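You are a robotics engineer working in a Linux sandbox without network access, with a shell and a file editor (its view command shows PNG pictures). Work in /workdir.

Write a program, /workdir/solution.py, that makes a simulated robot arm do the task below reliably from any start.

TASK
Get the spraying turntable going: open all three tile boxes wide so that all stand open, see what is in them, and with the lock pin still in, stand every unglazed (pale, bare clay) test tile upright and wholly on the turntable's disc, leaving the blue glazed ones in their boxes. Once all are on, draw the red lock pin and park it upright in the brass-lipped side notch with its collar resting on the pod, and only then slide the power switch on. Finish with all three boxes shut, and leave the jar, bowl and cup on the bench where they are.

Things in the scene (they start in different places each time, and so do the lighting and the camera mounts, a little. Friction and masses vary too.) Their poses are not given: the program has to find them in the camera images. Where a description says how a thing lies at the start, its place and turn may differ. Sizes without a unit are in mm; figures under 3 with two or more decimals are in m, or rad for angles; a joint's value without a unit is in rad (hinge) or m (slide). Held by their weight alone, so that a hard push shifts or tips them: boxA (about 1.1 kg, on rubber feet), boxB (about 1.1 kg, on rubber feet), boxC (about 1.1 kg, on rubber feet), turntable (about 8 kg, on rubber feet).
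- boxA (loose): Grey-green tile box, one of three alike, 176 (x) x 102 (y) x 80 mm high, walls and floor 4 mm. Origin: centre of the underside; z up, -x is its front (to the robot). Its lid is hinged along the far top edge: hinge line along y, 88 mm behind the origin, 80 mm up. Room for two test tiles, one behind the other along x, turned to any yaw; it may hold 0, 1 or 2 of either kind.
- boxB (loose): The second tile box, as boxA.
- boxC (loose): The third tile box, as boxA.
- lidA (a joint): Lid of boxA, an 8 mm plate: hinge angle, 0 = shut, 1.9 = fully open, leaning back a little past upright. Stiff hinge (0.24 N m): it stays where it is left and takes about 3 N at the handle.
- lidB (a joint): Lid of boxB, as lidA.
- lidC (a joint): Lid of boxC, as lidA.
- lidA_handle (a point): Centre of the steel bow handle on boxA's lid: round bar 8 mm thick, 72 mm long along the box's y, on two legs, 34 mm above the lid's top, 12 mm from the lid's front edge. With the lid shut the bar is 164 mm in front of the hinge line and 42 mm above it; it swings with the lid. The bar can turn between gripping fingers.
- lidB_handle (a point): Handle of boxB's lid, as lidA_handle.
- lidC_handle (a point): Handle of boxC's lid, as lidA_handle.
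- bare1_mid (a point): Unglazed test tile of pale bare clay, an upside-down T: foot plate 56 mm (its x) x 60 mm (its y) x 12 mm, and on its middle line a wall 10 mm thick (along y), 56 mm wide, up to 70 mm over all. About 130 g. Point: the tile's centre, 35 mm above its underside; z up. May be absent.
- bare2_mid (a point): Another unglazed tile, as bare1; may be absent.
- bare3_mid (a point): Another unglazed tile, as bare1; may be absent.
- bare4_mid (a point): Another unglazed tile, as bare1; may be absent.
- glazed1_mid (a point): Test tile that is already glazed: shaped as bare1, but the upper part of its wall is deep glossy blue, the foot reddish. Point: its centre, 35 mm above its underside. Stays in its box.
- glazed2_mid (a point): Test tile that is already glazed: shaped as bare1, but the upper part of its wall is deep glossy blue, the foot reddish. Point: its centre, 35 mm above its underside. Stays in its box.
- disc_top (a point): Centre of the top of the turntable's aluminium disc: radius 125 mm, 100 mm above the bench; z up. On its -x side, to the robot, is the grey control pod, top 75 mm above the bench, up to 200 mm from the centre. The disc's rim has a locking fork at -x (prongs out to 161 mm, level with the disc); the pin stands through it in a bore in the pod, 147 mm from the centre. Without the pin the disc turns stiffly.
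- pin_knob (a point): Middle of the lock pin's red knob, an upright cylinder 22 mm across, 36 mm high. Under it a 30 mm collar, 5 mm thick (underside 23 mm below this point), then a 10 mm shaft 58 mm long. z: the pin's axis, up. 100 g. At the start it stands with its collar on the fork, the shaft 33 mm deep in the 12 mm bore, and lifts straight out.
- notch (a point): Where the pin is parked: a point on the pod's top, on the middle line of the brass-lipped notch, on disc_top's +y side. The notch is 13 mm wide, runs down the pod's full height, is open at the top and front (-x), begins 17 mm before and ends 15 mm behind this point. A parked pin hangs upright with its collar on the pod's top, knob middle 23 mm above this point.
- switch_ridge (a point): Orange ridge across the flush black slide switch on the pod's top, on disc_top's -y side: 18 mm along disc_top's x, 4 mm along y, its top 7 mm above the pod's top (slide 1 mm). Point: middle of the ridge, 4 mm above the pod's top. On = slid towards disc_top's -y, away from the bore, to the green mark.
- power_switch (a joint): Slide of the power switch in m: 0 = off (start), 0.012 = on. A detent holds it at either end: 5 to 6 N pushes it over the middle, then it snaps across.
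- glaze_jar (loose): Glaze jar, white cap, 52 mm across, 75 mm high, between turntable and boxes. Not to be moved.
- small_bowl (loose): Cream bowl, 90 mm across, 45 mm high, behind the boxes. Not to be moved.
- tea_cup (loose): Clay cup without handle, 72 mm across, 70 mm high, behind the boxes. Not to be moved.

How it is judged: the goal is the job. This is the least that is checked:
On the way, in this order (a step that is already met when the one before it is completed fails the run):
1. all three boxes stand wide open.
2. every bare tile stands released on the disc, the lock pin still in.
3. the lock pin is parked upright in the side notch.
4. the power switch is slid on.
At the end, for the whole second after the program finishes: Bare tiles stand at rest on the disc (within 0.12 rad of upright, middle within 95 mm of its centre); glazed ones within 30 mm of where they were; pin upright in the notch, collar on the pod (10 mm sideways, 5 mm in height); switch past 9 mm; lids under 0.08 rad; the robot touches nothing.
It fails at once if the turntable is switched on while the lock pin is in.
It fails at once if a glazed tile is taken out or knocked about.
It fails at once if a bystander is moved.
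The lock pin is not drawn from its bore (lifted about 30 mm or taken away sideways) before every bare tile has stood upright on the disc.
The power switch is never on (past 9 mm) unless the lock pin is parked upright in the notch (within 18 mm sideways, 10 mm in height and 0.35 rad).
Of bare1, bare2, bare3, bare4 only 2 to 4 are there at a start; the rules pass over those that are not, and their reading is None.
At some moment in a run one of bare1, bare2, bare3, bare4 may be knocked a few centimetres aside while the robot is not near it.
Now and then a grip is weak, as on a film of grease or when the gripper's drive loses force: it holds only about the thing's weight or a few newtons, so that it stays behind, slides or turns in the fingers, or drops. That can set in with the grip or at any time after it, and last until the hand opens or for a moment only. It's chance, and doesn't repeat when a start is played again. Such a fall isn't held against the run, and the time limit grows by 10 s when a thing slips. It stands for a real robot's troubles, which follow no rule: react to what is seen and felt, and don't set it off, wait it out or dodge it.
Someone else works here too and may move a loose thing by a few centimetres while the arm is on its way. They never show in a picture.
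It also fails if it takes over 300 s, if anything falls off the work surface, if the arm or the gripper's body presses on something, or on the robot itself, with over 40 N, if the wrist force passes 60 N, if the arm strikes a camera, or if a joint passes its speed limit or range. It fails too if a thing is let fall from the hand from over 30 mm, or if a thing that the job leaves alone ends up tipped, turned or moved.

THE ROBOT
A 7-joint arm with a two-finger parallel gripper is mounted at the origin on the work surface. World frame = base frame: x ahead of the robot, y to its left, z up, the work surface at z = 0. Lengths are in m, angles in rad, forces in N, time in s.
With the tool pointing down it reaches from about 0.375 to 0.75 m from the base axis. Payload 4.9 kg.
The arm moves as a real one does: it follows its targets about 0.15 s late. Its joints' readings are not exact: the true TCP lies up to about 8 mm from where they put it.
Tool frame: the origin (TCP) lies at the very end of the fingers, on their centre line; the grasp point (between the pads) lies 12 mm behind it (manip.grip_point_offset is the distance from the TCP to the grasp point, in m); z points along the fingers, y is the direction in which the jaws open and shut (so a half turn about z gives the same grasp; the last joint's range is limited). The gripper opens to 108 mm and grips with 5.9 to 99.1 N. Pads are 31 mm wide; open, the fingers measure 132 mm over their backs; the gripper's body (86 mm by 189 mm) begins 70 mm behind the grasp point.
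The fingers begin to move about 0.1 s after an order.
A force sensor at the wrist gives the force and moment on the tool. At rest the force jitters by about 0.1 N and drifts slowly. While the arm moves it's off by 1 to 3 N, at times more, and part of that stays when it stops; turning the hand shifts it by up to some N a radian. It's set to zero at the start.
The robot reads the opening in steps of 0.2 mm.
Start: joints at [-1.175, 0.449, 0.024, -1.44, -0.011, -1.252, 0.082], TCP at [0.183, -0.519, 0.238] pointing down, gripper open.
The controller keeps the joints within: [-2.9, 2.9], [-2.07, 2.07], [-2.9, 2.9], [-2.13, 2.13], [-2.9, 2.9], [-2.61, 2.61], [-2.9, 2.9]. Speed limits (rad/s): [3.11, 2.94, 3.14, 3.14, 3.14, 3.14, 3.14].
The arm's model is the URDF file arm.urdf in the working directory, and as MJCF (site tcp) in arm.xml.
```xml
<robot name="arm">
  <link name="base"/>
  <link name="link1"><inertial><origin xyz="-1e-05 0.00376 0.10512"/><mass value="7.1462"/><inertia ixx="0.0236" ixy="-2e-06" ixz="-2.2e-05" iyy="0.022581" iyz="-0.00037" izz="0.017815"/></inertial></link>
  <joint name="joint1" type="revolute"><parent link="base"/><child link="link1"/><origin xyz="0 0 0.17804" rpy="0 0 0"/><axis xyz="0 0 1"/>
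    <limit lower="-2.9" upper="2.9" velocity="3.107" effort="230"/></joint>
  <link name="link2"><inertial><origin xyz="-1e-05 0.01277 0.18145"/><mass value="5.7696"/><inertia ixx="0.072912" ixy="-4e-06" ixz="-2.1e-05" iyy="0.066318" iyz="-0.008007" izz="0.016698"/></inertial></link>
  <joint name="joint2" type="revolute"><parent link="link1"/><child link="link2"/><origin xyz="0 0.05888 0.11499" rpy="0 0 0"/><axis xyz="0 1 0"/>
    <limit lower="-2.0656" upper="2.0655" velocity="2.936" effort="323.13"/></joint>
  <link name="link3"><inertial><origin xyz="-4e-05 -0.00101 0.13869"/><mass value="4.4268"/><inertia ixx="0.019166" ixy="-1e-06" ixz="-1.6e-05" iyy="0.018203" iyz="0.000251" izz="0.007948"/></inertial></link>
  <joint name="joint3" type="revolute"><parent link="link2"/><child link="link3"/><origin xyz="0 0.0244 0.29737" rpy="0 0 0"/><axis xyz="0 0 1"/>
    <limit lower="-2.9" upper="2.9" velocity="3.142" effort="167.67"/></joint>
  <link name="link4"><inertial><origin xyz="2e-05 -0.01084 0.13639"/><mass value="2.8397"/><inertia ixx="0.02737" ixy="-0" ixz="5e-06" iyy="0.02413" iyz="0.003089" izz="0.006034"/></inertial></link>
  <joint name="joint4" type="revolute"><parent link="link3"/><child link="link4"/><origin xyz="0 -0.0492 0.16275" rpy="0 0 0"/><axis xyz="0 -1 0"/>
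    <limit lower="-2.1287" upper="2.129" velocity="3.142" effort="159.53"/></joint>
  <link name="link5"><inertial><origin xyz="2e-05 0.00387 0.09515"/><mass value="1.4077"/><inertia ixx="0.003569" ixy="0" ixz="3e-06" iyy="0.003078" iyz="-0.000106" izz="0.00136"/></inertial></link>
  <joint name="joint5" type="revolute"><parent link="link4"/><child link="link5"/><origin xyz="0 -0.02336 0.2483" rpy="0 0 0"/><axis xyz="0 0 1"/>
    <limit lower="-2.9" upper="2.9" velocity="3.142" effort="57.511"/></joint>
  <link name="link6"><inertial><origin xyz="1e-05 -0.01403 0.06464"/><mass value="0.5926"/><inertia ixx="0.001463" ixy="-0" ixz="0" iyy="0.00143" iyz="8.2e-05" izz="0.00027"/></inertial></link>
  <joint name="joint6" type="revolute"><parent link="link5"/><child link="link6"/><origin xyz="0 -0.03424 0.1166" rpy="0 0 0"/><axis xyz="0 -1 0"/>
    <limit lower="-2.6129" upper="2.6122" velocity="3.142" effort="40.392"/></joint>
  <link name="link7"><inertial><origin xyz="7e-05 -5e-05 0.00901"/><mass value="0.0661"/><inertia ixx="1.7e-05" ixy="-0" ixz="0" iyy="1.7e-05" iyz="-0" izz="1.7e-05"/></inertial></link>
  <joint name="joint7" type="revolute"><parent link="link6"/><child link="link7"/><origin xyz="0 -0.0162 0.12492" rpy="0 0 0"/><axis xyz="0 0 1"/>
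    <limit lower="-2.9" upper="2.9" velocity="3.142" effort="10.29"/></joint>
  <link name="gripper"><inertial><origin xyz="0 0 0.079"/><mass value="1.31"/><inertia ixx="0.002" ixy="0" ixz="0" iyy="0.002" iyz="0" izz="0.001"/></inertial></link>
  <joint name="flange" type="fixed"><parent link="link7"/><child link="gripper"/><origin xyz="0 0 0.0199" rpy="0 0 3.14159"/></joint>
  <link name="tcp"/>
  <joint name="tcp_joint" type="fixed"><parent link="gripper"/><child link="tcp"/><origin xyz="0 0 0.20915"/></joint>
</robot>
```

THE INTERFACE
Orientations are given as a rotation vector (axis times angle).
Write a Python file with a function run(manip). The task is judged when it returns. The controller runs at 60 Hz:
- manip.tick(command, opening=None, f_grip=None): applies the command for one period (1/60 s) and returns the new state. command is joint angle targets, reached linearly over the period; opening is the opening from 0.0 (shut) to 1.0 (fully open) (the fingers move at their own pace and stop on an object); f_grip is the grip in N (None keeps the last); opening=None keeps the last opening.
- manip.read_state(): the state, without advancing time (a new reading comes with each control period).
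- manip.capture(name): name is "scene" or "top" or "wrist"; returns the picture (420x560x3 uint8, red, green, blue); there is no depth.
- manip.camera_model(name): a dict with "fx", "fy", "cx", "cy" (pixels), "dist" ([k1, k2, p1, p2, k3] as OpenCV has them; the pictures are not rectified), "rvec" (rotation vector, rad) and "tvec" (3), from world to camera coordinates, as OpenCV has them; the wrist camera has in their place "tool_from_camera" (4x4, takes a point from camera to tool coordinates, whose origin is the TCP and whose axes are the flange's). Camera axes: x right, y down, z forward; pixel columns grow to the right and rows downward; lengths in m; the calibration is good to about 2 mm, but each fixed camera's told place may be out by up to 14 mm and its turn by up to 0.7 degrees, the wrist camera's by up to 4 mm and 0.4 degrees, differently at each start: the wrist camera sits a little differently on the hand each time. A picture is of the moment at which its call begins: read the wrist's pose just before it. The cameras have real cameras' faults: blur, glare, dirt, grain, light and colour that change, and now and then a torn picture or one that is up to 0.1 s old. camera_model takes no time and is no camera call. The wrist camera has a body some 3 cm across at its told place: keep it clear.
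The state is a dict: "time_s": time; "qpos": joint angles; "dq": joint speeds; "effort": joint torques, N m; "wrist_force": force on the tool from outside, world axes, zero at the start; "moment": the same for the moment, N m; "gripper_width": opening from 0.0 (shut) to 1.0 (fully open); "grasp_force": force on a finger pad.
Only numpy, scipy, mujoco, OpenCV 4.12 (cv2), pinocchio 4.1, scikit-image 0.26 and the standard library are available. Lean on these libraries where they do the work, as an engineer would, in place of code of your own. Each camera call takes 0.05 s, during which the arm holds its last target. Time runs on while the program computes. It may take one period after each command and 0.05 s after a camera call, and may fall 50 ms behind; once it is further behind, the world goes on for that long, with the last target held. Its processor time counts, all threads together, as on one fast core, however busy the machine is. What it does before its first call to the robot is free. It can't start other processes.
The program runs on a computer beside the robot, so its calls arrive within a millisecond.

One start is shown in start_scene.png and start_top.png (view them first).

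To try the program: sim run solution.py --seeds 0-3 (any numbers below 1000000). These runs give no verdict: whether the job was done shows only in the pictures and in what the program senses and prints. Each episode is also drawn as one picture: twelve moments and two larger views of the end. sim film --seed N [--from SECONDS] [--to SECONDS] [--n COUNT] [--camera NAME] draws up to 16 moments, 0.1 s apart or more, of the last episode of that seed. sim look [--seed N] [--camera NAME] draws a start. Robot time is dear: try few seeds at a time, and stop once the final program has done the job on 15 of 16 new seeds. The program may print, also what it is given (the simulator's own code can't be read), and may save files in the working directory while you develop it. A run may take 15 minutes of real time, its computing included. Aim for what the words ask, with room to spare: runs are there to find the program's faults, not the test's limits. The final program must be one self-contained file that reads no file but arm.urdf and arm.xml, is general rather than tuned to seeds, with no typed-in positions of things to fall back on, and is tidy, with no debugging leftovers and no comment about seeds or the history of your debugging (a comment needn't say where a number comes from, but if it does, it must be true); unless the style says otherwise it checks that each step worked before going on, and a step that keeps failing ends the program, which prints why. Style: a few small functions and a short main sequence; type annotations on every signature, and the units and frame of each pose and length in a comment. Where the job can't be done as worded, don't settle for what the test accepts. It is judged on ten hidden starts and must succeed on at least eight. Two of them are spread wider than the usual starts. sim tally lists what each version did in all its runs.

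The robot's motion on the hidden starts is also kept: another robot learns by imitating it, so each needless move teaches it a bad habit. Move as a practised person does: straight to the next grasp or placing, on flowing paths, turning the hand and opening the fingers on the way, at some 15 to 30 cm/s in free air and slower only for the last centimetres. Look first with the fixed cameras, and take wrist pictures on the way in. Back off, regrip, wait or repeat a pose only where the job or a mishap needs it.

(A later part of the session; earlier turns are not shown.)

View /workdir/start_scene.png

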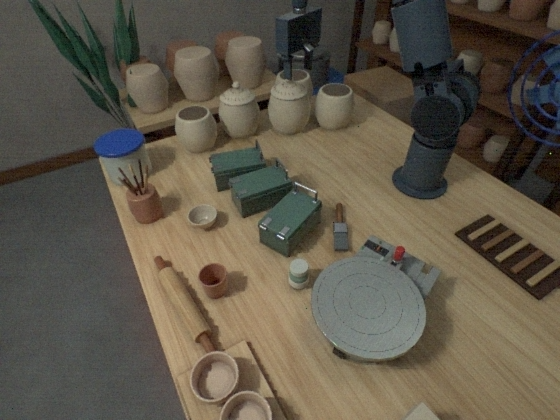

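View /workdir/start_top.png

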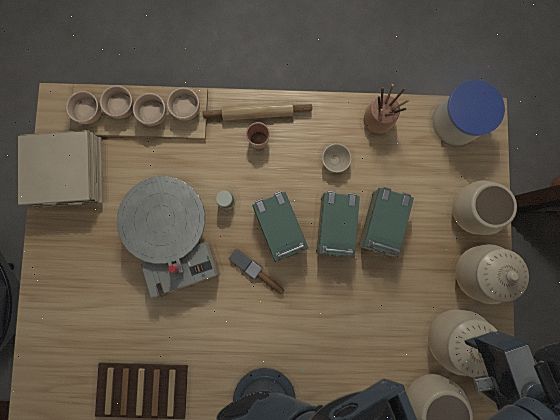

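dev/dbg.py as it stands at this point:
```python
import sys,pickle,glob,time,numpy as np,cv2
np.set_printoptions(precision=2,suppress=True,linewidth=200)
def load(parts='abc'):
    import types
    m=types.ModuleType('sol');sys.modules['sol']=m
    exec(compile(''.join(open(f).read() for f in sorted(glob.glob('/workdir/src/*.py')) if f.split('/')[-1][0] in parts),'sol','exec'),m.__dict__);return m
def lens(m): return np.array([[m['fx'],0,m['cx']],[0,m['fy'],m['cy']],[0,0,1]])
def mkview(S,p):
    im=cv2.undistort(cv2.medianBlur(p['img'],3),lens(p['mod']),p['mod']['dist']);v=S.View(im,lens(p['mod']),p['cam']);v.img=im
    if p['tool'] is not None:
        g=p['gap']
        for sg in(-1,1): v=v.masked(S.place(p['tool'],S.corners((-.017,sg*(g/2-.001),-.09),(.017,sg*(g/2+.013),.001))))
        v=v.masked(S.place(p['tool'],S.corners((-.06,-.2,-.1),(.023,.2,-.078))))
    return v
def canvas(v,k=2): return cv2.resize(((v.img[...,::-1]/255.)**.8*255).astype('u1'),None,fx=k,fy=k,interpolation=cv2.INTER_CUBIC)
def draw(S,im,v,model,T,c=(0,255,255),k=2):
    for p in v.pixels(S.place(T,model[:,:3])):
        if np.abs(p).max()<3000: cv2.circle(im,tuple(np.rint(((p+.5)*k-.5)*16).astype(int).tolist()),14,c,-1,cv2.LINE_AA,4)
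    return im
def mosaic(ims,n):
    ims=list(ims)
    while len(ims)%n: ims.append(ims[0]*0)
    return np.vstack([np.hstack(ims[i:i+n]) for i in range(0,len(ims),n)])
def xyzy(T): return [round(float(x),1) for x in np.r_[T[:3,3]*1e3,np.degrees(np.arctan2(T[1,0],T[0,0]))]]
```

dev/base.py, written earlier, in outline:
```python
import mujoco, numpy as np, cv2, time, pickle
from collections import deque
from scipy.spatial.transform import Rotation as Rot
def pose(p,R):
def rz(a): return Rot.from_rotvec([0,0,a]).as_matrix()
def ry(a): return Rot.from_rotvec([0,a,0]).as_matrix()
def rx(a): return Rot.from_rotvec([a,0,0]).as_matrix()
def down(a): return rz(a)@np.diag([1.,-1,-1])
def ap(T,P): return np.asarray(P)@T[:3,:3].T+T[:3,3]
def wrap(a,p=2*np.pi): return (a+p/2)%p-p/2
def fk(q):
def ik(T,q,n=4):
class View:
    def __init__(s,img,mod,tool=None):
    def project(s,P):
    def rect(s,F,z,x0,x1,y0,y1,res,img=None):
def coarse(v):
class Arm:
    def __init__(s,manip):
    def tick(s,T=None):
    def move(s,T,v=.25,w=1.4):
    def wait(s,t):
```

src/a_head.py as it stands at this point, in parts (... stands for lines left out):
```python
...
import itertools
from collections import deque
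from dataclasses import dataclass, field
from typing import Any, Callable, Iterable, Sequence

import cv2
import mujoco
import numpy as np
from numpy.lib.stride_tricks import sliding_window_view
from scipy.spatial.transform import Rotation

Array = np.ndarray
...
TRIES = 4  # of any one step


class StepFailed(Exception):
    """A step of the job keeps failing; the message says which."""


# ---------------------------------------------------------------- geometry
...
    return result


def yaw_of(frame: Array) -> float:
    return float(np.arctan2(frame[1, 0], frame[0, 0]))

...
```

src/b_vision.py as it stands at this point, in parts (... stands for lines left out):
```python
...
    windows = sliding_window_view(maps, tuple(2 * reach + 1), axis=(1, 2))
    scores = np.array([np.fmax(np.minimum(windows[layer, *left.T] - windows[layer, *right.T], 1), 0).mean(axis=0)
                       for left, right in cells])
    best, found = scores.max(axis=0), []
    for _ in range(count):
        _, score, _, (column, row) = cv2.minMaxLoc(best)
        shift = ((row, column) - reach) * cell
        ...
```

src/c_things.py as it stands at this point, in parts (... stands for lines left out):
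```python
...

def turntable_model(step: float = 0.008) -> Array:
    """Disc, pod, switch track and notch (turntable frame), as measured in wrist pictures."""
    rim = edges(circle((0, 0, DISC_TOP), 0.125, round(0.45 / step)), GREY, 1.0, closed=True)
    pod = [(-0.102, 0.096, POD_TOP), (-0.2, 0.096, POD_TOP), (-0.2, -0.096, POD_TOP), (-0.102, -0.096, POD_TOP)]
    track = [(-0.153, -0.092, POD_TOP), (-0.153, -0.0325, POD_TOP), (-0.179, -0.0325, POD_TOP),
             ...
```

```bash
cd /workdir; python3 - <<'E'
s=open('src/a_head.py').read()
s=s.replace('''class StepFailed(Exception):
    """A step of the job keeps failing; the message says which."""
''','''class Mishap(Exception):
    """One try at a step went wrong; the message says how."""


class StepFailed(Exception):
    """A step keeps failing, which ends the program."""
''')
s=s.replace('''def yaw_of''','''def backed(tool: Array, distance: float) -> Array:
    """The tool pose drawn back by `distance` m along the fingers."""
    return tool @ pose((0, 0, -distance))


def yaw_of''')
open('src/a_head.py','w').write(s)
s=open('src/b_vision.py').read()
s=s.replace('''    best, found = scores.max(axis=0), []
''','''    away = sum(np.meshgrid(*(np.linspace(-1, 1, 2 * n + 1) ** 2 for n in reach), indexing="ij"))
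    best, found = scores.max(axis=0) * (1 - 0.05 * away), []  # of equal fits, the nearer to the guess wins
''')
open('src/b_vision.py','w').write(s)
s=open('src/c_things.py').read()
s=s.replace("DISC_TOP), 0.125,","DISC_TOP), 0.1258,")
open('src/c_things.py','w').write(s)
E
cat > src/e_robot.py <<'E'
# ---------------------------------------------------------------- the robot

FAST, NEAR, CREEP = 0.28, 0.10, 0.03  # m/s: in free air, for the last centimetres, and into contact
TURN_RATE = 1.6  # rad/s of the hand
JOINT_STEP = 2.2 * PERIOD  # rad, the most a joint's target changes in one period
BUMP = 22.0  # N at the wrist that count as a collision


def to_aim(tool: Array) -> Array:
    """A tool pose as six numbers that can be blended: place (m, world), yaw, and lean about world x and y."""
    axis = tool[:3, 2]
    lean = np.array([axis[1], -axis[0], 0.0]) / np.sinc(np.arccos(np.clip(-axis[2], -1, 1)) / np.pi)
    bearing = np.arctan2(tool[1, 3], tool[0, 3])
    return np.r_[tool[:3, 3], bearing + wrap(yaw_of(pose(spin=-lean) @ tool) - bearing), lean[:2]]


def from_aim(aim: Array) -> Array:
    tool = pose(spin=(aim[4], aim[5], 0)) @ pointing_down((0, 0, 0), aim[3])
    return nudged(tool, aim[:3])


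class Arm:
    """Kinematics of the arm."""

    def __init__(self) -> None:
        self.model = mujoco.MjModel.from_xml_path("arm.xml")
        self.data = mujoco.MjData(self.model)
        self.limits = self.model.jnt_range[:, 1] - 0.02

    def tool(self, joints: Array) -> Array:
        self.data.qpos[:] = joints
        mujoco.mj_kinematics(self.model, self.data)
        result = np.eye(4)
        result[:3, :3], result[:3, 3] = self.data.site_xmat[0].reshape(3, 3), self.data.site_xpos[0]
        return result

    def solve(self, goal: Array, joints: Array, steps: int = 2) -> Array:
        """Joint angles near `joints` for the tool pose `goal`, with the elbow drawn towards upright."""
        jacobian, ease = np.zeros((6, 7)), np.array([1, 1, 0.15, 1, 0.5, 1, 1])
        for _ in range(steps):
            tool = self.tool(joints)
            mujoco.mj_comPos(self.model, self.data)
            mujoco.mj_jacSite(self.model, self.data, jacobian[:3], jacobian[3:], 0)
            error = np.r_[goal[:3, 3] - tool[:3, 3], cv2.Rodrigues(goal[:3, :3] @ tool[:3, :3].T)[0][:, 0]]
            pull = -0.01 * joints[2] * np.eye(7)[2]
            weighted = jacobian * ease
            change = weighted.T @ np.linalg.solve(weighted @ jacobian.T + 1e-5 * np.eye(6), error - jacobian @ pull)
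            joints = np.clip(joints + pull + change, -self.limits, self.limits)
        return joints

    def can_follow(self, tools: Iterable[Array], joints: Array) -> bool:
        """Whether the arm, starting at `joints`, reaches each of the tool poses within its joints' ranges."""
        for tool in tools:
            start, end = to_aim(self.tool(joints)), to_aim(tool)
            for aim in np.linspace(start, end, 2 + int(np.linalg.norm(end - start) / 0.3))[1:]:
                joints = self.solve(from_aim(aim), joints, 3)
            if (np.abs(joints) > self.limits - 0.01).any() or apart(self.tool(joints), tool) > 0.002:
                return False
        return True


class Robot:
    """Moves an aim for the tool; the arm follows its running mean, so that successive moves blend."""

    def __init__(self, manip: Any) -> None:
        self.arm = Arm()
        self.manip = manip
        self.state = manip.read_state()
        self.joints = np.array(self.state["qpos"])
        self.gap, self.squeeze = STROKE, 10.0  # m between the pads and N of grip, as ordered
        self.held = 0.0  # m, thickness of what should be between the pads
        self.wary = True
        self.soft = np.zeros((3, 3))  # projects on the world directions in which the tool yields to force
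        self.rest_force = self.recent_force = np.zeros(3)  # N, world
        self.halt()
        self.cameras = {name: manip.camera_model(name) for name in ("top", "wrist")}
        self.lenses = {name: np.array([[c["fx"], 0, c["cx"]], [0, c["fy"], c["cy"]], [0, 0, 1]])
                       for name, c in self.cameras.items()}
        self.maps = {name: cv2.initUndistortRectifyMap(lens, np.array(self.cameras[name]["dist"]), None, lens,
                                                       (560, 420), cv2.CV_16SC2) for name, lens in self.lenses.items()}
        self.mount = np.array(self.cameras["wrist"]["tool_from_camera"])  # the wrist camera in the tool frame

    def tool(self) -> Array:
        return self.arm.tool(self.state["qpos"])

    def opening(self) -> float:
        """Measured gap (m) between the pads."""
        return self.state["gripper_width"] * STROKE

    def force(self) -> Array:
        """Force (N, world) on the tool beyond that noted when the last grip began."""
        return self.state["wrist_force"] - self.rest_force

    def touching(self, direction: Vector, force: float) -> bool:
        """Whether the tool is newly pushed along the world `direction` with over `force` N."""
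        return bool((self.state["wrist_force"] - self.recent_force) @ direction > force)

    def halt(self) -> None:
        """Drop all motion under way and aim at where the tool is."""
        self.aim = to_aim(self.tool())
        self.trail = deque([self.aim] * 14, 14), deque([self.aim] * 8, 8)
        self.give = np.zeros(6)  # what yielding has added to the aim

    def tick(self) -> None:
        """One control period. A collision or a lost grip raises Mishap."""
        self.trail[0].append(self.aim)
        self.trail[1].append(np.mean(self.trail[0], axis=0))
        self.give[:3] += 0.001 * PERIOD * self.soft @ self.force()
        step = self.arm.solve(from_aim(np.mean(self.trail[1], axis=0) + self.give), self.joints) - self.joints
        self.joints = self.joints + step / max(1.0, np.abs(step).max() / JOINT_STEP)
        self.state = self.manip.tick(self.joints, self.gap / STROKE, self.squeeze)
        self.recent_force = self.recent_force + 0.04 * (self.state["wrist_force"] - self.recent_force)
        if self.wary and np.linalg.norm(self.state["wrist_force"]) > BUMP:
            self.halt()
            raise Mishap("the hand ran into something")
        if self.opening() < self.held / 2:
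            self.held = 0.0
            raise Mishap("it slipped out of the fingers")

    def wait(self, seconds: float) -> None:
        for _ in range(round(seconds / PERIOD)):
            self.tick()

    def follow(self, aims: Array, speeds: Array | float, until: Callable[[], bool] | None = None) -> bool:
        """Lead the aim along `aims` at `speeds` (m/s). Halts and returns True as soon as `until` holds."""
        legs = np.diff(aims, axis=0)
        durations = np.maximum(np.linalg.norm(legs[:, :3], axis=1) / speeds,
                               np.linalg.norm(legs[:, 3:], axis=1) / TURN_RATE)
        times = np.r_[0, np.cumsum(durations)]
        clock = np.arange(PERIOD, times[-1] + PERIOD + (0.45 if until else 0), PERIOD)
        for self.aim in np.transpose([np.interp(clock, times, column) for column in aims.T]):
            self.tick()
            if until and until():
                self.halt()
                return True
        return False

    def move(self, goal: Array, speed: float, until: Callable[[], bool] | None = None) -> bool:
        """Go straight to the tool pose `goal`; the rest as in `follow`."""
        return self.follow(np.array([self.aim, to_aim(goal)]), speed, until)

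    def rise(self, height: float, speed: float = 0.2) -> None:
        """Go straight up by `height` m."""
        self.move(nudged(from_aim(self.aim), (0, 0, height)), speed)

    def travel(self, goal: Array, obstacles: list[Block], load: Sequence[Block] = ()) -> None:
        """Swing to the tool pose `goal` on the lowest arch that clears the obstacles, arriving along the
        fingers and slowing down. `load` is what the hand carries (tool frame)."""
        start, end = self.aim, to_aim(goal)
        climb, span = end[2] - start[2], np.linalg.norm(end[:2] - start[:2])
        inward = -np.r_[start[:2] + end[:2], 0] / np.linalg.norm(start[:2] + end[:2])
        carried = hand_blocks(self.opening() if self.held else self.gap, 0.012) + list(load)
        for arch, pull in (0.02, 0), (0.05, 0), (0.05, 0.06), (0.09, 0), (0.09, 0.1), (0.14, 0.05), (0.2, 0.1):
            controls = [start[:3], start[:3] + (0, 0, 0.8 * max(climb, 0) + min(arch, span)) + pull * inward,
                        end[:3] - goal[:3, 2] * (0.6 * max(-climb, 0) + min(arch + 0.02, span)) + pull * inward, end[:3]]
            points = BPoly(np.array(controls)[:, None], [0, 1])(np.linspace(0, 1, 31))
            along = np.r_[0, np.cumsum(np.linalg.norm(np.diff(points, axis=0), axis=1))] + 1e-9
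            turned = np.clip(1.1 * along / along[-1], 0, 1)
            aims = np.c_[points, start[3:] + np.outer(np.sin(turned * np.pi / 2) ** 2 + turned, end[3:] - start[3:]) / 2]
            if clear(np.array([from_aim(aim) for aim in aims[3:-2:2]]), carried, obstacles).all():
                break
        self.follow(aims, np.minimum(FAST, NEAR + 3 * (along[-1] - along[1:])))

    def grip(self, thickness: float, squeeze: float, meanwhile: Callable[[], Any] | None = None) -> None:
        """Close with `squeeze` N, as the arm comes to rest, on a thing `thickness` m thick."""
        self.wait(0.15)
        self.gap, self.squeeze = 0.0, squeeze
        self.wait(0.2)
        self.rest_force = self.recent_force = np.array(self.state["wrist_force"])
        if meanwhile:
            meanwhile()
        widths = deque(maxlen=4)
        while len(widths) < 4 or widths[0] - widths[-1] > 0.0003:
            self.tick()
            widths.append(self.opening())
        if not -0.003 < self.opening() - thickness < 0.012:
            raise Mishap(f"the fingers stopped {self.opening() * 1000:.0f} mm apart")
        self.held = thickness

    def stiffen(self) -> Array:
        """Stop yielding, and return how far (m, world) the tool has yielded."""
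        give, self.give, self.soft = self.give, np.zeros(6), np.zeros((3, 3))
        self.aim = self.aim + give
        self.trail = tuple(deque([aim + give for aim in trail], trail.maxlen) for trail in self.trail)
        return give[:3]

    def release(self, gap: float, meanwhile: Callable[[], Any] | None = None) -> None:
        """Open the fingers to `gap` m."""
        self.stiffen()
        self.held, self.gap = 0.0, gap
        began = self.state["time_s"]
        self.tick()
        if meanwhile:
            meanwhile()
        while self.state["time_s"] < began + 0.15:
            self.tick()

    def picture(self, name: str) -> Array:
        return cv2.remap(cv2.medianBlur(self.manip.capture(name), 3), *self.maps[name], cv2.INTER_LINEAR)

    def look(self) -> View:
        """The wrist camera's view, with the hand blanked out."""
        self.state = self.manip.read_state()
        tool = self.tool()
        view = View(self.picture("wrist"), self.lenses["wrist"], tool @ self.mount)
        for _, low, high in hand_blocks(self.opening(), 0.002)[2:] + [(None, (-0.06, -0.2, -0.1), (0.023, 0.2, -0.078))]:
            view.hide(place(tool, corners(low, high)))
        return view

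    def look_from_top(self) -> View:
        """The top camera's view, with the forearm and hand blanked out."""
        told = self.cameras["top"]
        view = View(self.picture("top"), self.lenses["top"], inverse(pose(told["tvec"], told["rvec"])))
        view.hide(place(self.tool(), corners((-0.035, -0.095, -0.21), (0.035, 0.095, -0.07))))
        elbow, wrist, flange = self.arm.data.xpos[[4, 6, 7]]
        for ends in (elbow, wrist), (wrist, flange):
            view.hide(np.vstack([circle(end, 0.055, 8) for end in ends]))
        return view

    def find_own_fingers(self) -> None:
        """Correct the wrist camera's mount by where it sees the fingertips."""
        tool, model = pointing_down((0, 0, 0), 0), finger_model(self.opening())
        view = View(self.picture("wrist"), self.lenses["wrist"], tool @ self.mount)
        seen, _ = search(view, model[np.abs(model[:, 5]) < 0.5], tool, (0.007, 0.007), [0], 0.0006)[0]
        seen, agree = refine(view, model, seen)
        if agree < 0.7 or apart(seen, tool) > 0.008:
            raise Mishap("the wrist camera does not show the fingertips")
        self.mount = inverse(seen) @ tool @ self.mount


E
sed -i 's/^from scipy.spatial.transform/from scipy.interpolate import BPoly\nfrom scipy.spatial.transform/' src/a_head.py
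cat > src/f_scene.py <<'E'
# ---------------------------------------------------------------- what is where

@dataclass(eq=False)
class Box:
    pose: Array  # world
    lid: float = 0.0  # rad
    tiles: list[Array] = field(default_factory=list)  # poses of the bare tiles, box frame
    glazed: list[Array] = field(default_factory=list)  # poses of the glazed ones, box frame
    seen_close: bool = False  # by the wrist camera
    seen_inside: bool = False

    def blocks(self) -> list[Block]:
        inside = [block for tile in self.tiles + self.glazed for block in tile_blocks(self.pose @ tile)]
        return box_blocks(self.pose, self.lid) + inside

    def fit(self, view: View, cell: float) -> Array | None:
        """The box's pose as the view has it, searched in steps of `cell` m; None if it is not seen."""
        model = box_model(self.lid, view.eye_in(self.pose))
        found, _ = search(view, model[::2], self.pose, (0.06, 0.06), np.linspace(-0.24, 0.24, 9), cell)[0]
        found, agree = refine(view, box_model(self.lid, view.eye_in(found)), found, height_known=view.eye[2] > 1)
        return found if agree > 0.4 and abs(found[2, 3]) < 0.02 else None

    def opening(self, view: View, frame: Array) -> View:
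        """What a view shows of the inside of the box, whose pose in that view is `frame`."""
        return view.through(place(frame, corners((-0.085, -0.048, 0.08), (0.085, 0.048, 0.08))))

    def take_stock(self, view: View, frame: Array, trust: bool) -> None:
        """Note the tiles in the box, whose pose in the view is `frame`. Unless the view has our `trust`, it
        cannot take a bare tile off the list."""
        if view.share_seen(place(frame, patch((-0.06, -0.02), (0.06, 0.02), 0.074, LIGHT, 0.01)[:, :3])) < 0.85:
            return
        found = find_tiles(self.opening(view, frame), frame @ pose((0, 0, FLOOR)), (0.06, 0.02), 2)
        bare = [inverse(frame) @ tile for tile, glazed in found if not glazed]
        if trust or len(bare) >= len(self.tiles):
            self.tiles, self.glazed = bare, [inverse(frame) @ tile for tile, glazed in found if glazed]
            self.seen_inside = True


@dataclass(eq=False)
class Turntable:
    pose: Array  # world
    tiles: list[Array] = field(default_factory=list)  # poses, turntable frame
    pin: Array = field(default_factory=BORE.copy)  # m, turntable frame: underside of the collar
    seen_close: bool = False

    def blocks(self) -> list[Block]:
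        parts = [((-0.125, -0.125, 0), (0.125, 0.125, DISC_TOP - 0.002)), ((-0.2, -0.096, 0), (-0.1, 0.096, POD_TOP)),
                 (self.pin - (0.015, 0.015, 0), self.pin + (0.015, 0.015, KNOB_TOP))]
        return [(self.pose, *part) for part in parts] + [b for tile in self.tiles for b in tile_blocks(self.pose @ tile)]

    def fit(self, view: View, cell: float) -> Array | None:
        """The turntable's pose as the view has it, searched in steps of `cell` m; None if it is not seen."""
        model = turntable_model()
        pod_seen = view.share_seen(place(self.pose, model[model[:, 2] < DISC_TOP, :3])) > 0.4
        turns = np.linspace(-0.09, 0.09, 7) if pod_seen else [0]
        found, _ = search(view, model[::2], self.pose, (0.05, 0.05), turns, cell)[0]
        if not pod_seen:
            model = model[model[:, 2] >= DISC_TOP]
        found, agree = refine(view, model, found, height_known=view.eye[2] > 1 or not pod_seen)
        return found if agree > 0.3 and abs(found[2, 3]) < 0.02 else None

    def take_stock(self, view: View, frame: Array) -> None:
        """Note where the tiles stand on the disc, whose pose in the view is `frame`."""
        disc = place(frame, circle((0, 0, DISC_TOP), 0.125, 16))
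        if self.tiles and view.share_seen(disc) > 0.85:
            found = find_tiles(view.through(np.vstack([disc, disc + (0, 0, 0.07)])), frame @ pose((0, 0, DISC_TOP)),
                               (0.105, 0.105), len(self.tiles))
            if len(found) == len(self.tiles):
                self.tiles = [inverse(frame) @ tile for tile, _ in found]


def find_tiles(view: View, ground: Array, span: Vector, count: int) -> list[tuple[Array, bool]]:
    """Up to `count` upright tiles within +-`span` (m) of the pose `ground`: their poses, and whether glazed."""
    found = []
    for tile, score in search(view, tile_model(), ground, span, np.arange(15) * np.pi / 15, 0.0025, count, 0.055):
        tile, agree = refine(view, tile_model(view.eye_in(tile)), tile, height_known=True, reaches=(4, 3, 2))
        crest = view.colours_at(place(tile, np.linspace((-0.024, 0, 0.07), (0.024, 0, 0.07), 17)))
        crest = crest[np.isfinite(crest[:, 0])]
        if score + agree > 0.85 and score > 0.33 and len(crest) > 4:
            found.append((tile, bool(np.median(crest @ (-0.5, -0.5, 1)) > 0.15)))
    return found


def lid_angle(view: View, box: Array, low: float, high: float) -> float:
    """The angle between `low` and `high` at which the lid of the box with the pose `box` best fits the view."""
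    eye = view.eye_in(box)
    while high - low > 0.02:
        angles = np.linspace(low, high, 9)
        reach = int(np.clip((high - low) * 20, 1, 12))
        steps = (edge_profiles(view, lid_model(angle, eye), box, reach)[2] for angle in angles)
        taper = np.hanning(4 * reach + 3)[1:-1]
        best = np.argmax([np.fmin(np.nan_to_num(step) * taper, 1.5 * taper).max(axis=1).mean() for step in steps])
        low, high = angles[max(best - 1, 0)], angles[min(best + 1, 8)]
    return (low + high) / 2


class Scene:
    """The boxes, from the robot's right to its left, and the turntable."""

    def __init__(self, view: View) -> None:
        """Find them anywhere within the arm's reach in the top camera's view."""
        bench, span, turns = pose((0.53, 0, 0)), (0.27, 0.62), np.arange(-1.6, 1.6, 0.12)
        lids = search(view, patch((-0.088, -0.051), (0.088, 0.051), 0.088, GREEN, 0.02), bench, span, turns, 0.006, 3, 0.09)
        table = search(view, turntable_model(0.03), bench, span, turns, 0.006)
        self.boxes = [Box(lid if lid[:2, 0] @ lid[:2, 3] > 0 else nudged(lid, (0, 0, 0), np.pi)) for lid, _ in lids]
        self.boxes.sort(key=lambda box: np.arctan2(box.pose[1, 3], box.pose[0, 3]))
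        self.table = Turntable(table[0][0])
        for thing in self.things():
            thing.pose = thing.fit(view, 0.003)
        if min(score for _, score in lids + table) < 0.5 or any(thing.pose is None for thing in self.things()):
            raise Mishap("the top camera does not show three boxes and the turntable")

    def things(self) -> list[Box | Turntable]:
        return [*self.boxes, self.table]

    def blocks(self) -> list[Block]:
        return [block for thing in self.things() for block in thing.blocks()]

    def obstacles(self) -> list[Block]:
        """What to keep clear of on the way: the things, and whatever low clutter stands on the bench."""
        return self.blocks() + [(np.eye(4), (-1, -1, -0.1), (1, 1, 0.08))]

    def sight(self, view: View, thing: Box | Turntable) -> bool:
        """Update a thing's pose from a wrist view. The first such fix also shows how far off the top camera
        is, which is passed on to the things that only the top camera has seen."""
        found = thing.fit(view, 0.0025)
        if found is None:
            return False
        if not thing.seen_close:
            for other in self.things():
                if other is not thing and not other.seen_close:
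                    other.pose = nudged(other.pose, found[:3, 3] - thing.pose[:3, 3])
        thing.pose, thing.seen_close = found, True
        return True

    def survey(self, view: View, things: Iterable[Box | Turntable]) -> None:
        """Take stock of the tiles in or on `things`, as far as the top camera's view shows them."""
        for thing in things:
            if view.share_seen(place(thing.pose, circle((0, 0, 0.08), 0.04, 8))) > 0.5:
                frame = thing.fit(view, 0.004)
                if frame is not None and isinstance(thing, Box):
                    thing.take_stock(view, frame, trust=False)
                elif frame is not None:
                    thing.take_stock(view, frame)


def approach(robot: Robot, scene: Scene, goal: Callable[[], Array], sight: Callable[[View], bool], standoff: float,
             load: Sequence[Block] = (), rough: bool = False) -> None:
    """Bring the tool to `standoff` m short of the pose `goal()`, which `sight` updates from wrist views taken
    on the way in, until a view confirms it. A `rough` goal gets an early view as well."""
    robot.travel(backed(goal(), standoff + 0.025), scene.obstacles(), load)
    if rough:
        sight(robot.look())
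    for _ in range(6):
        expected = goal()
        robot.move(backed(expected, standoff), NEAR)
        if sight(robot.look()) and apart(goal(), expected) < 0.005:
            return
        robot.wait(0.1)
    raise Mishap("the wrist camera gives no steady fix")


E
cat > src/g_task.py <<'E'
# ---------------------------------------------------------------- lids

WIDE = 1.875  # rad, just short of the lid's stop
BAR_DEPTH = 0.016  # m from the fingertips up to the gripped bar


def handle_grasp(box: Array, angle: float) -> Array:
    """Tool pose on the handle of the box with the pose `box`, its lid at `angle`. Where the open lid's handle
    is beyond the upright tool's reach, the tool leans more and more as the lid opens."""
    bar, far = (place(box @ lid_frame(a), BAR) for a in (angle, WIDE))
    lean = np.arcsin(np.clip((np.hypot(*far[:2]) - 0.74) / 0.32, 0, 0.5)) * angle / WIDE
    tool = box @ pose(spin=(0, -lean, 0)) @ pointing_down((0, 0, 0), np.pi / 2)
    return backed(nudged(tool, bar - tool[:3, 3]), -BAR_DEPTH)


def take_handle(robot: Robot, scene: Scene, box: Box) -> None:
    def sight(view: View) -> bool:
        seen = scene.sight(view, box)
        if seen and box.lid > 0:
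            box.lid = lid_angle(view, box.pose, max(box.lid - 0.15, 0), min(box.lid + 0.15, 1.9))
        return seen

    upright = box.lid > 1.2  # then one finger has to pass between the bar and the lid
    robot.gap = 0.021 if upright else 0.032
    approach(robot, scene, lambda: handle_grasp(box.pose, box.lid), sight, 0.055 if upright else 0.04,
             rough=not box.seen_close)
    descend(robot, handle_grasp(box.pose, box.lid))
    robot.grip(0.008, 12)


def swing_lid(robot: Robot, box: Box, end: float) -> None:
    """Lead the gripped handle to the lid angle `end`, yielding along the lid and slowing down under load."""
    angle = box.lid
    while angle != end:
        lid = box.pose @ lid_frame(box.lid)
        outward = lid[:3, :3] @ BAR / np.linalg.norm(BAR)
        robot.soft = np.outer(outward, outward) + np.outer(lid[:3, 1], lid[:3, 1])
        step = 1.15 * PERIOD * np.clip(2.4 - abs(robot.force() @ outward) / 5, 0.2, 1)
        angle = end if abs(end - angle) < step else angle + np.sign(end - angle) * step
        robot.aim = to_aim(handle_grasp(box.pose, angle))
        robot.tick()
        box.lid = angle_at_hand(robot, box)


def angle_at_hand(robot: Robot, box: Box) -> float:
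    """The lid angle that goes with where the tool is."""
    x, _, z = place(inverse(box.pose) @ robot.tool(), (0, 0, -BAR_DEPTH)) - HINGE
    return float(np.clip(np.arctan2(z, -x) - np.arctan2(BAR[2], -BAR[0]), 0, 1.9))


def open_box(robot: Robot, scene: Scene, box: Box) -> None:
    take_handle(robot, scene, box)
    swing_lid(robot, box, WIDE)
    robot.wait(0.4)
    box.lid = angle_at_hand(robot, box)
    last = box is scene.boxes[-1]
    robot.release(0.02, (lambda: scene.survey(robot.look_from_top(), scene.boxes[:-1])) if last else None)
    robot.move(backed(from_aim(robot.aim), 0.06), 0.2)
    if box.lid < WIDE - 0.1:
        raise Mishap("the lid is not wide open")


def shut_box(robot: Robot, scene: Scene, box: Box) -> None:
    take_handle(robot, scene, box)
    swing_lid(robot, box, 0.07)
    robot.soft = np.zeros((3, 3))
    beyond = nudged(handle_grasp(box.pose, 0), (0, 0, -0.025))
    robot.move(handle_grasp(box.pose, 0), CREEP * 1.5)
    felt = robot.move(beyond, CREEP, until=lambda: robot.force()[2] > 8)
    box.lid = 0.0 if felt else angle_at_hand(robot, box)
    robot.release(0.022)
    robot.rise(0.05)
    if not felt:
        raise Mishap("the lid did not come to its stop")


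# ---------------------------------------------------------------- tiles

UP = np.array([0.0, 0.0, 1.0])


@dataclass
class Grasp:
    tool: Array  # tool pose in the tile's frame before the fingers close
    hold: Array  # the same once the pads have turned the tile square to them
    gap: float  # m between the open pads
    thickness: float  # m between the closed pads
    tip: float  # rad by which closing tips the tile about its x


def grasp_table() -> tuple[Array, Array, Array]:
    """Ways to take a tile by its wall, as rows of (twist, tip, tilt, depth, side, gap, cost), with the tool
    poses (tile frame) before and after closing. Tilt is about the line of the jaws and leaves the tile as it
    is; twist and tip, which keep the hand clear of an open lid, are taken up by the tile as the pads close."""
    degrees = np.radians
    faces = itertools.product(degrees(range(-30, 31, 10)), degrees([0, -8, 8, -16, 16, -20, 20, -24, 24]),
                              degrees(range(-36, 37, 6)), (0.032, 0.019), (0, np.pi))
    ends = itertools.product([0], [0], degrees(range(-18, 19, 6)), [0.019], (-np.pi / 2, np.pi / 2))
    rows = np.array([*faces, *ends])
    twist, tip, tilt, depth, side = rows.T
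    endwise = np.abs(side) == np.pi / 2
    gap = np.where(endwise, 0.062, np.where(np.abs(twist) + np.abs(tip) > 0.3, 0.040, 0.032))
    cost = (twist / 0.4) ** 2 + (tip / 0.2) ** 2 + (tilt / 0.55) ** 2 + 40 * (0.032 - depth) + 6 * endwise
    square = Rotation.from_euler("ZY", np.c_[side, tilt]) * Rotation.from_euler("x", np.pi)
    poses = np.tile(np.eye(4), (2, len(rows), 1, 1))
    for tools, turn in zip(poses, (Rotation.from_euler("ZX", np.c_[twist, tip]) * square, square)):
        tools[:, :3, :3] = turn.as_matrix()
        tools[:, :3, 3] = np.outer(WALL[1][2] - depth + 0.0115, UP) + 0.0115 * tools[:, :3, 2]
    return np.c_[rows, gap, cost], *poses


GRASPS, BEFORE, AFTER = grasp_table()


def plan_grasp(robot: Robot, scene: Scene, tile: Array, tried: list[Array]) -> Grasp:
    """The plainest grasp on the tile with the pose `tile` that is clear and within reach, unlike the tool poses
    already `tried`."""
    tools, fixed = tile @ BEFORE, [block for block in scene.blocks() if apart(block[0], tile) < 0.3]
    bearing = np.arctan2(tile[1, 3], tile[0, 3])
    turn = wrap(np.arctan2(tools[:, 1, 0], tools[:, 0, 0]) - bearing)
    now = robot.aim[3] - np.arctan2(robot.aim[1], robot.aim[0])
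    cost = GRASPS[:, 6] + 0.1 * np.abs(turn - now) + 0.15 * turn ** 2 + 6 * np.maximum(tools[:, 2, 0] * -1, 0)
    for failed in tried:
        cost += 5 * (np.einsum("nij,ij->n", tools[:, :3, :3], failed[:3, :3]) > 2.9)
    order = np.argsort(cost)
    order = order[reachable(tools[order])]
    lids = [(box.pose @ lid_frame(box.lid), *LID) for box in scene.boxes if apart(box.pose, tile) < 0.1]
    for margin in 0.005, 0.002, 0.0:
        left = order[clear(tools[order], hand_blocks(0, margin)[:1], lids)] if lids else order
        for batch in np.split(left, range(40, min(len(left), 600), 40)):
            fits = np.zeros(len(batch), bool)
            for gap in set(GRASPS[batch, 5]):
                same = GRASPS[batch, 5] == gap
                fits[same] = clear(tools[batch[same]], hand_blocks(gap, margin), fixed)
            for i in batch[fits]:
                if robot.arm.can_follow([backed(tools[i], 0.07), tools[i]], robot.joints):
                    gap = GRASPS[i, 5]
                    return Grasp(BEFORE[i], AFTER[i], gap, 0.056 if gap > 0.056 else 0.010, GRASPS[i, 1])
    raise Mishap("there is no room to grasp the tile")


def plan_spot(robot: Robot, scene: Scene, grasp: Grasp) -> Array:
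    """A free place on the disc for the tile in the hand: its pose in the turntable's frame."""
    table = scene.table
    lattice = sorted(itertools.product(np.linspace(-0.07, 0.07, 15), repeat=2), key=lambda xy: np.hypot(*xy))
    places = [(0.035, 0.035), (-0.035, 0.035), (0.035, -0.035), (-0.035, -0.035)]
    places += [xy for xy in lattice if np.hypot(*xy) < 0.072]
    bearing = np.arctan2(table.pose[1, 3], table.pose[0, 3]) - np.arctan2(robot.aim[1], robot.aim[0])
    carried_yaw = yaw_of(from_aim(robot.aim) @ inverse(grasp.hold)) + bearing - yaw_of(table.pose)
    carried = hand_blocks(grasp.thickness + 0.016, 0.004) + tile_blocks(inverse(grasp.hold) @ pose((0, 0, 0.004)), 0.004)
    for yaw in sorted(np.arange(4) * np.pi / 2, key=lambda yaw: abs(wrap(yaw - carried_yaw))):
        spots = np.array([pose((x, y, DISC_TOP), (0, 0, yaw)) for x, y in places])
        for batch in spots[:4], spots[4:]:
            tools = table.pose @ batch @ grasp.hold
            for i in np.flatnonzero(reachable(tools) & clear(tools, carried, table.blocks())):
                if robot.arm.can_follow([nudged(tools[i], (0, 0, 0.1)), tools[i]], robot.joints):
                    return batch[i]
    raise Mishap("there is no free place on the disc")


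def descend(robot: Robot, goal: Array) -> None:
    """Slide the open fingers along their own axis to the tool pose `goal`, stopping if they meet something."""
    distance = (goal[:3, 3] - robot.aim[:3]) @ goal[:3, 2]
    path = [robot.aim, to_aim(backed(goal, 0.8 * distance)), to_aim(goal)]
    robot.follow(np.array(path), 0.08)


def pick_tile(robot: Robot, scene: Scene, holder: Box | Turntable, index: int, tried: list[Array]) -> Grasp:
    """Lift a tile out of its box or off the disc."""
    grasp = plan_grasp(robot, scene, holder.pose @ holder.tiles[index], tried)

    def sight(view: View) -> bool:
        nonlocal grasp
        scene.sight(view, holder)
        expected = holder.pose @ holder.tiles[index]
        inside = holder.opening(view, holder.pose) if isinstance(holder, Box) else view
        ground = nudged(holder.pose, expected[:3, 3] - holder.pose[:3, 3])
        for tile, glazed in find_tiles(inside, ground, (0.04, 0.04), 1):
            if not glazed:
                turn = wrap(yaw_of(tile) - yaw_of(expected), np.pi)
                tile = nudged(expected, tile[:3, 3] - expected[:3, 3], turn)
                holder.tiles[index] = inverse(holder.pose) @ tile
                if abs(turn) > 0.15 or not clear(tile @ grasp.tool[None], hand_blocks(grasp.gap, 0), scene.blocks())[0]:
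                    grasp = plan_grasp(robot, scene, tile, tried)
                    robot.gap = grasp.gap
                return abs(turn) < 0.15
        return False

    robot.gap = grasp.gap
    approach(robot, scene, lambda: holder.pose @ holder.tiles[index] @ grasp.tool, sight, 0.055)
    tile = holder.pose @ holder.tiles[index]
    tried.append(tile @ grasp.tool)
    descend(robot, tile @ grasp.tool)
    on_disc = holder is scene.table
    robot.grip(grasp.thickness, 9, None if on_disc else lambda: scene.survey(robot.look_from_top(), [scene.table]))
    holder.tiles.pop(index)
    foot_swing = -0.05 * np.sin(grasp.tip) * tile[:3, 1]
    robot.move(nudged(tile @ grasp.tool, foot_swing + (0, 0, 0.012)), NEAR)
    robot.squeeze = 22
    robot.rise(0.07 if on_disc else 0.085)
    return grasp


def set_down(robot: Robot, scene: Scene, grasp: Grasp) -> None:
    """Stand the tile in the hand on the disc."""
    table, spot = scene.table, plan_spot(robot, scene, grasp)
    load = tile_blocks(inverse(grasp.hold), 0.008)
    height = 0.055 if table.tiles else 0.035
    above = nudged(table.pose @ spot @ grasp.hold, (0, 0, height + 0.02))
    robot.travel(above, scene.obstacles(), load, UP)
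    robot.rise(-0.02, NEAR)
    view = robot.look()
    view.hide(place(robot.tool() @ inverse(grasp.hold), corners(FOOT[0], (0.028, 0.03, 0.04))))
    scene.sight(view, table)
    goal = table.pose @ spot @ grasp.hold
    robot.move(nudged(goal, (0, 0, 0.6 * height)), NEAR)
    robot.squeeze = 12
    robot.move(nudged(goal, (0, 0, 0.012)), NEAR)
    robot.move(nudged(goal, (0, 0, -0.012)), CREEP, until=lambda: robot.touching(UP, 4))
    table.tiles.append(spot)
    robot.release(grasp.thickness + 0.016, lambda: scene.survey(robot.look_from_top(), scene.boxes))
    robot.rise(0.05)


def look_inside(robot: Robot, scene: Scene, box: Box) -> None:
    """Take stock of an open box with the wrist camera."""
    robot.travel(box.pose @ pointing_down((0.0, 0, 0.235), np.pi / 2), scene.obstacles())
    for _ in range(3):
        view = robot.look()
        if scene.sight(view, box):
            box.take_stock(view, box.pose, trust=True)
        if box.seen_inside:
            return
        robot.wait(0.2)
    raise Mishap("the wrist camera does not show the inside of the box")


def load_next_tile(robot: Robot, scene: Scene, tried: list[Array]) -> bool:
    """Move one tile that is in a box, or has been knocked towards the disc's rim; False if there is none."""
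    for box in reversed(scene.boxes):
        if not box.seen_inside:
            look_inside(robot, scene, box)
        if box.tiles:
            front = int(np.argmin([tile[0, 3] for tile in box.tiles]))
            try:
                grasp = pick_tile(robot, scene, box, front, tried)
            except Mishap:
                box.seen_inside = False
                raise
            set_down(robot, scene, grasp)
            return True
    for index, tile in enumerate(scene.table.tiles):
        if np.hypot(*tile[:2, 3]) > 0.078:
            set_down(robot, scene, pick_tile(robot, scene, scene.table, index, tried))
            return True
    return False


# ---------------------------------------------------------------- pin and switch

def pin_grasp(table: Turntable, collar: Array) -> Array:
    """Tool pose on the knob of the pin whose collar's underside is at `collar` (m, turntable frame)."""
    return table.pose @ pointing_down(collar + (0, 0, 0.011), 0)


def park_pin(robot: Robot, scene: Scene) -> None:
    table = scene.table
    robot.gap = 0.034
    approach(robot, scene, lambda: pin_grasp(table, BORE), lambda view: scene.sight(view, table), 0.05, rough=True)
    descend(robot, pin_grasp(table, BORE))
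    robot.grip(0.022, 20)
    robot.soft = np.diag([1.0, 1.0, 0.0])
    robot.rise(0.035, 0.08)
    robot.stiffen()
    robot.rise(0.035, 0.15)
    robot.travel(pin_grasp(table, NOTCH + (0, 0, 0.085)), [(table.pose, (-0.2, -0.1, 0), (0, 0.1, 0.1))])
    for aside in 0, 0.0015, -0.0015, 0.003, -0.003:
        robot.move(pin_grasp(table, NOTCH + (0, aside, 0.066)), NEAR)
        blocked = lambda: robot.touching(UP, 5)
        robot.squeeze = 12
        if not robot.move(pin_grasp(table, NOTCH + (0, aside, -0.008)), np.float64(0.04), until=blocked):
            break
        if (inverse(pin_grasp(table, NOTCH)) @ robot.tool())[2, 3] > -0.04:
            break
        robot.rise(0.006, NEAR)
    else:
        raise Mishap("the pin does not enter the notch")
    table.pin = NOTCH
    robot.release(0.034)
    robot.rise(0.045)


def switch_on(robot: Robot, scene: Scene) -> None:
    table = scene.table

    def beside_ridge(travel: float, height: float) -> Array:
        return table.pose @ pointing_down((RIDGE[0], RIDGE[1] + 0.013 - travel, POD_TOP + height), 0)

    robot.gap = 0.0
    approach(robot, scene, lambda: beside_ridge(-0.004, 0.001), lambda view: scene.sight(view, table), 0.05)
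    robot.move(beside_ridge(-0.004, 0.011), NEAR)
    if not robot.move(beside_ridge(-0.004, -0.006), 0.02, until=lambda: robot.touching(UP, 4)):
        raise Mishap("the fingers did not find the pod's top")
    height = (inverse(table.pose) @ robot.tool())[2, 3] - POD_TOP + 0.0015
    robot.rest_force = robot.recent_force
    robot.move(beside_ridge(-0.003, height), CREEP)
    robot.move(beside_ridge(THROW + 0.001, height), CREEP, until=lambda: robot.force() @ table.pose[:3, 1] > 12)
    robot.move(beside_ridge(THROW - 0.004, 0.06), 0.15)
    robot.look()


# ---------------------------------------------------------------- the job

def attempt(robot: Robot, name: str, step: Callable[[], Any]) -> Any:
    """Do a step; after a mishap let go, draw back and try it again."""
    for _ in range(TRIES):
        try:
            return step()
        except Mishap as mishap:
            reason = f"{name}: {mishap}"
            print(f"{robot.state['time_s']:.1f} s, {reason}")
            raise StepFailed(reason)
    raise StepFailed(reason)


def run(manip: Any) -> None:
    cv2.setNumThreads(1)
    robot = Robot(manip)
    try:
        attempt(robot, "calibrating", robot.find_own_fingers)
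        scene = attempt(robot, "finding the things", lambda: Scene(robot.look_from_top()))
        for box in scene.boxes:
            attempt(robot, "opening a box", partial(open_box, robot, scene, box))
        while attempt(robot, "loading a tile", partial(load_next_tile, robot, scene, [])):
            pass
        attempt(robot, "parking the pin", partial(park_pin, robot, scene))
        attempt(robot, "switching on", partial(switch_on, robot, scene))
        for box in reversed(scene.boxes):
            attempt(robot, "shutting a box", partial(shut_box, robot, scene, box))
        robot.wait(0.5)
        print(f"Done: {len(scene.table.tiles)} tiles are on the disc.")
    except StepFailed as failure:
        print(f"Stopped, because a step keeps failing. {failure}")
E
sed -i 's/^from typing/from functools import partial\nfrom typing/' src/a_head.py
python3 - <<'E'
s=open('/workdir/src/e_robot.py').read()
s=s.replace('''load: Sequence[Block] = ()) -> None:
        """Swing to the tool pose `goal` on the lowest arch that clears the obstacles, arriving along the
        fingers and slowing down. `load` is what the hand carries (tool frame)."""
''','''load: Sequence[Block] = (), back: Array | None = None) -> None:
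        """Swing to the tool pose `goal` on the lowest arch that clears the obstacles, arriving along the
        fingers and slowing down. `load` is what the hand carries (tool frame)."""
        back = -goal[:3, 2] if back is None else back
''').replace("end[:3] - goal[:3, 2] * (0.6","end[:3] + back * (0.6")
open('/workdir/src/e_robot.py','w').write(s)
E
cat > dev/rec.py <<'E'


# ======== development recorder
import pickle as _pk, time as _tm, traceback as _tb, os as _os
_run=run; _LOG=dict(ticks=[],pics=[],ev=[]); _M=[None]; _ST=[]
def _now(): return _M[0].last['time_s']
class _Proxy:
    def __init__(s,m): s.m=m;s.last=m.read_state()
    def __getattr__(s,k): return getattr(s.m,k)
    def tick(s,q,o=None,f=None):
        s.last=s.m.tick(q,o,f);_LOG['ticks'].append((np.array(q),o,f,s.last,'/'.join(_ST)));return s.last
    def capture(s,n):
        st=s.m.read_state();im=s.m.capture(n);_LOG['pics'].append(dict(name=n,st=st,img=im,mod=s.m.camera_model(n),tag='/'.join(_ST),fits=[]));return im
def _x(T): return '(%.1f %.1f %.1f %.1f)'%(*(T[:3,3]*1e3),np.degrees(yaw_of(T)))
def _ev(t): _LOG['ev'].append('%6.2f %s'%(_now(),t))
def _stage(name,show=None):
    f=globals()[name]
    def g(*a,**k):
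        _ST.append(name);t=_tm.process_time()
        try: r=f(*a,**k)
        except Mishap as e: _ev('MISHAP in %s: %s'%('/'.join(_ST),e));raise
        finally: _ST.pop()
        if show: _ev('%s -> %s [%.0f ms]'%(name,show(r,*a),(_tm.process_time()-t)*1e3))
        return r
    globals()[name]=g
def _gr(r,robot,scene,tile,*a):
    i=np.flatnonzero(np.abs(BEFORE-r.tool).sum((1,2))<1e-9)
    return 'tile %s %s'%(_x(tile),np.r_[np.degrees(GRASPS[i[0],[0,1,2,4]]),GRASPS[i[0],[3,5]]*1e3].round().tolist() if len(i) else '')
for _n in 'open_box shut_box take_handle swing_lid pick_tile set_down look_inside park_pin switch_on approach descend recover find_lost_tile draw_pin seat_pin'.split():
    if _n in globals(): _stage(_n)
_stage('plan_grasp',_gr);_stage('plan_spot',lambda r,*a:_x(r));_stage('lid_angle',lambda r,*a:'%.3f'%r)
_stage('find_tiles',lambda r,v,g,*a:' '.join(_x(inverse(g)@t[0])+('G' if t[1] else 'b') for t in r))
_search,_refine=search,refine;_SC=[0]
def search(*a,**k):
    r=_search(*a,**k);_SC[0]=[round(x[1],2) for x in r];return r
def refine(view,model,frame,*a,**k):
    r=_refine(view,model,frame,*a,**k);p=_LOG['pics'][-1];p['matrix']=view.matrix;p['eye']=view.eye;p['fits'].append((model,frame,r[0],r[1],_SC[0],_ST[-1] if _ST else ''))
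    _ev('   pic%d %s fit n=%d %s score %s agree %.2f'%(len(_LOG['pics'])-1,p['name'],len(model),_x(r[0]),_SC[0],r[1]));return r
def run(manip):
    _M[0]=m=_Proxy(manip)
    try: _run(m)
    except Exception: print(_tb.format_exc());_ev(_tb.format_exc())
    finally:
        try:
            for c in('top','scene'): m.capture(c)
        except Exception: pass
        k='%.5f_%.5f'%tuple(_LOG['pics'][0]['mod']['tool_from_camera'][:2,3]*100);k=str(_tm.time_ns())
        _pk.dump(_LOG,open('/workdir/data/run_%s.pkl'%k,'wb'));print('KEY',k)
E
cat > dev/go.sh <<'E'
#!/bin/bash
cd /workdir; cat src/*.py > solution.py; cat solution.py $EXTRA dev/rec.py > dev/recorded.py
sim run dev/recorded.py --seeds $1 > dev/last.log 2>&1
python3 - <<'P'
import re,os
t=open('/workdir/dev/last.log').read()
for blk in re.split(r'(?m)^(?=seed \d+:)',t):
    a=re.match(r'seed (\d+):',blk);k=re.search(r'KEY (\d+)',blk)
    if a and k: os.replace(f'/workdir/data/run_{k[1]}.pkl',f'/workdir/data/r{a[1]}.pkl')
print(re.sub(r'\s+KEY \d+','',t).replace('  peaks (forces smoothed over 0.04 s; joint_speed as a share of its limit):','  peaks').replace('  printed:\n',''))
P
E
chmod +x dev/go.sh
cat > dev/show.py <<'E'
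from dbg import *
import base
L=pickle.load(open(f'/workdir/data/r{sys.argv[1]}.pkl','rb'));cmd=sys.argv[2]
if cmd=='ev':
    a,b=(float(x) for x in sys.argv[3:5]) if len(sys.argv)>3 else (0,999)
    print('\n'.join(e for e in L['ev'] if a<=float(e[:6])<=b))
if cmd=='tk':
    a,b,n=float(sys.argv[3]),float(sys.argv[4]),int(sys.argv[5])
    for q,o,f,st,tag in [t for t in L['ticks'] if a<=t[3]['time_s']<=b][::n]:
        print('%.2f'%st['time_s'],(base.fk(q)[:3,3]*1e3).round(1),(base.fk(st['qpos'])[:3,3]*1e3).round(1),'F',st['wrist_force'].round(1),'w%.1f/%.0f g%.1f'%(st['gripper_width']*108,o*108,st['grasp_force']),tag)
if cmd=='pics':
    idx=[int(x) for x in sys.argv[3].split(',')] if len(sys.argv)>3 else [i for i,p in enumerate(L['pics']) if p['name']=='wrist'];ims=[];k=float(sys.argv[4]) if len(sys.argv)>4 else 1
    for i in idx:
        p=L['pics'][i];im=cv2.undistort(p['img'],lens(p['mod']),p['mod']['dist']);im=cv2.resize(((im[...,::-1]/255.)**.8*255).astype('u1'),None,fx=k,fy=k,interpolation=cv2.INTER_CUBIC)
        for model,f0,T,q,sc,tag in p['fits']:
            r=(model[:,:3]@T[:3,:3].T+T[:3,3])@p['matrix'][:,:3].T+p['matrix'][:,3]
            for u in r[:,:2]/r[:,2:]:
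                if abs(u).max()<3000: cv2.circle(im,tuple(np.rint(((u+.5)*k-.5)*16).astype(int).tolist()),12,(0,255,255) if q>.45 else (0,0,255),-1,cv2.LINE_AA,4)
        if len(sys.argv)<4: im=im[:int(330*k)]
        cv2.putText(im,'%d %.1f %s'%(i,p['st']['time_s'],p['tag']),(4,im.shape[0]-6),0,.5,(255,255,0),1);ims.append(im)
    cv2.imwrite('/workdir/pics/a.png',mosaic(ims,min(len(ims),4 if k<1.5 else 2)))
if cmd=='sum':
    import itertools
    for tag,g in itertools.groupby(L['ticks'],lambda t:t[4]):
        g=list(g);F=np.array([t[3]['wrist_force'] for t in g]);print('%6.2f-%6.2f %-40s F%5.1f dq%.2f'%(g[0][3]['time_s'],g[-1][3]['time_s'],tag,np.linalg.norm(F,axis=1).max(),max(abs(t[3]['dq']).max() for t in g)))
E
dev/go.sh 1
```

```text
seed 1: ran (1.45 s)
  peaks {'wrist_N': 0.03, 'joint_speed': 0.0}
    0.0 s, calibrating: the wrist camera does not show the fingertips
    Stopped, because a step keeps failing. calibrating: the wrist camera does not show the fingertips
1 run
```

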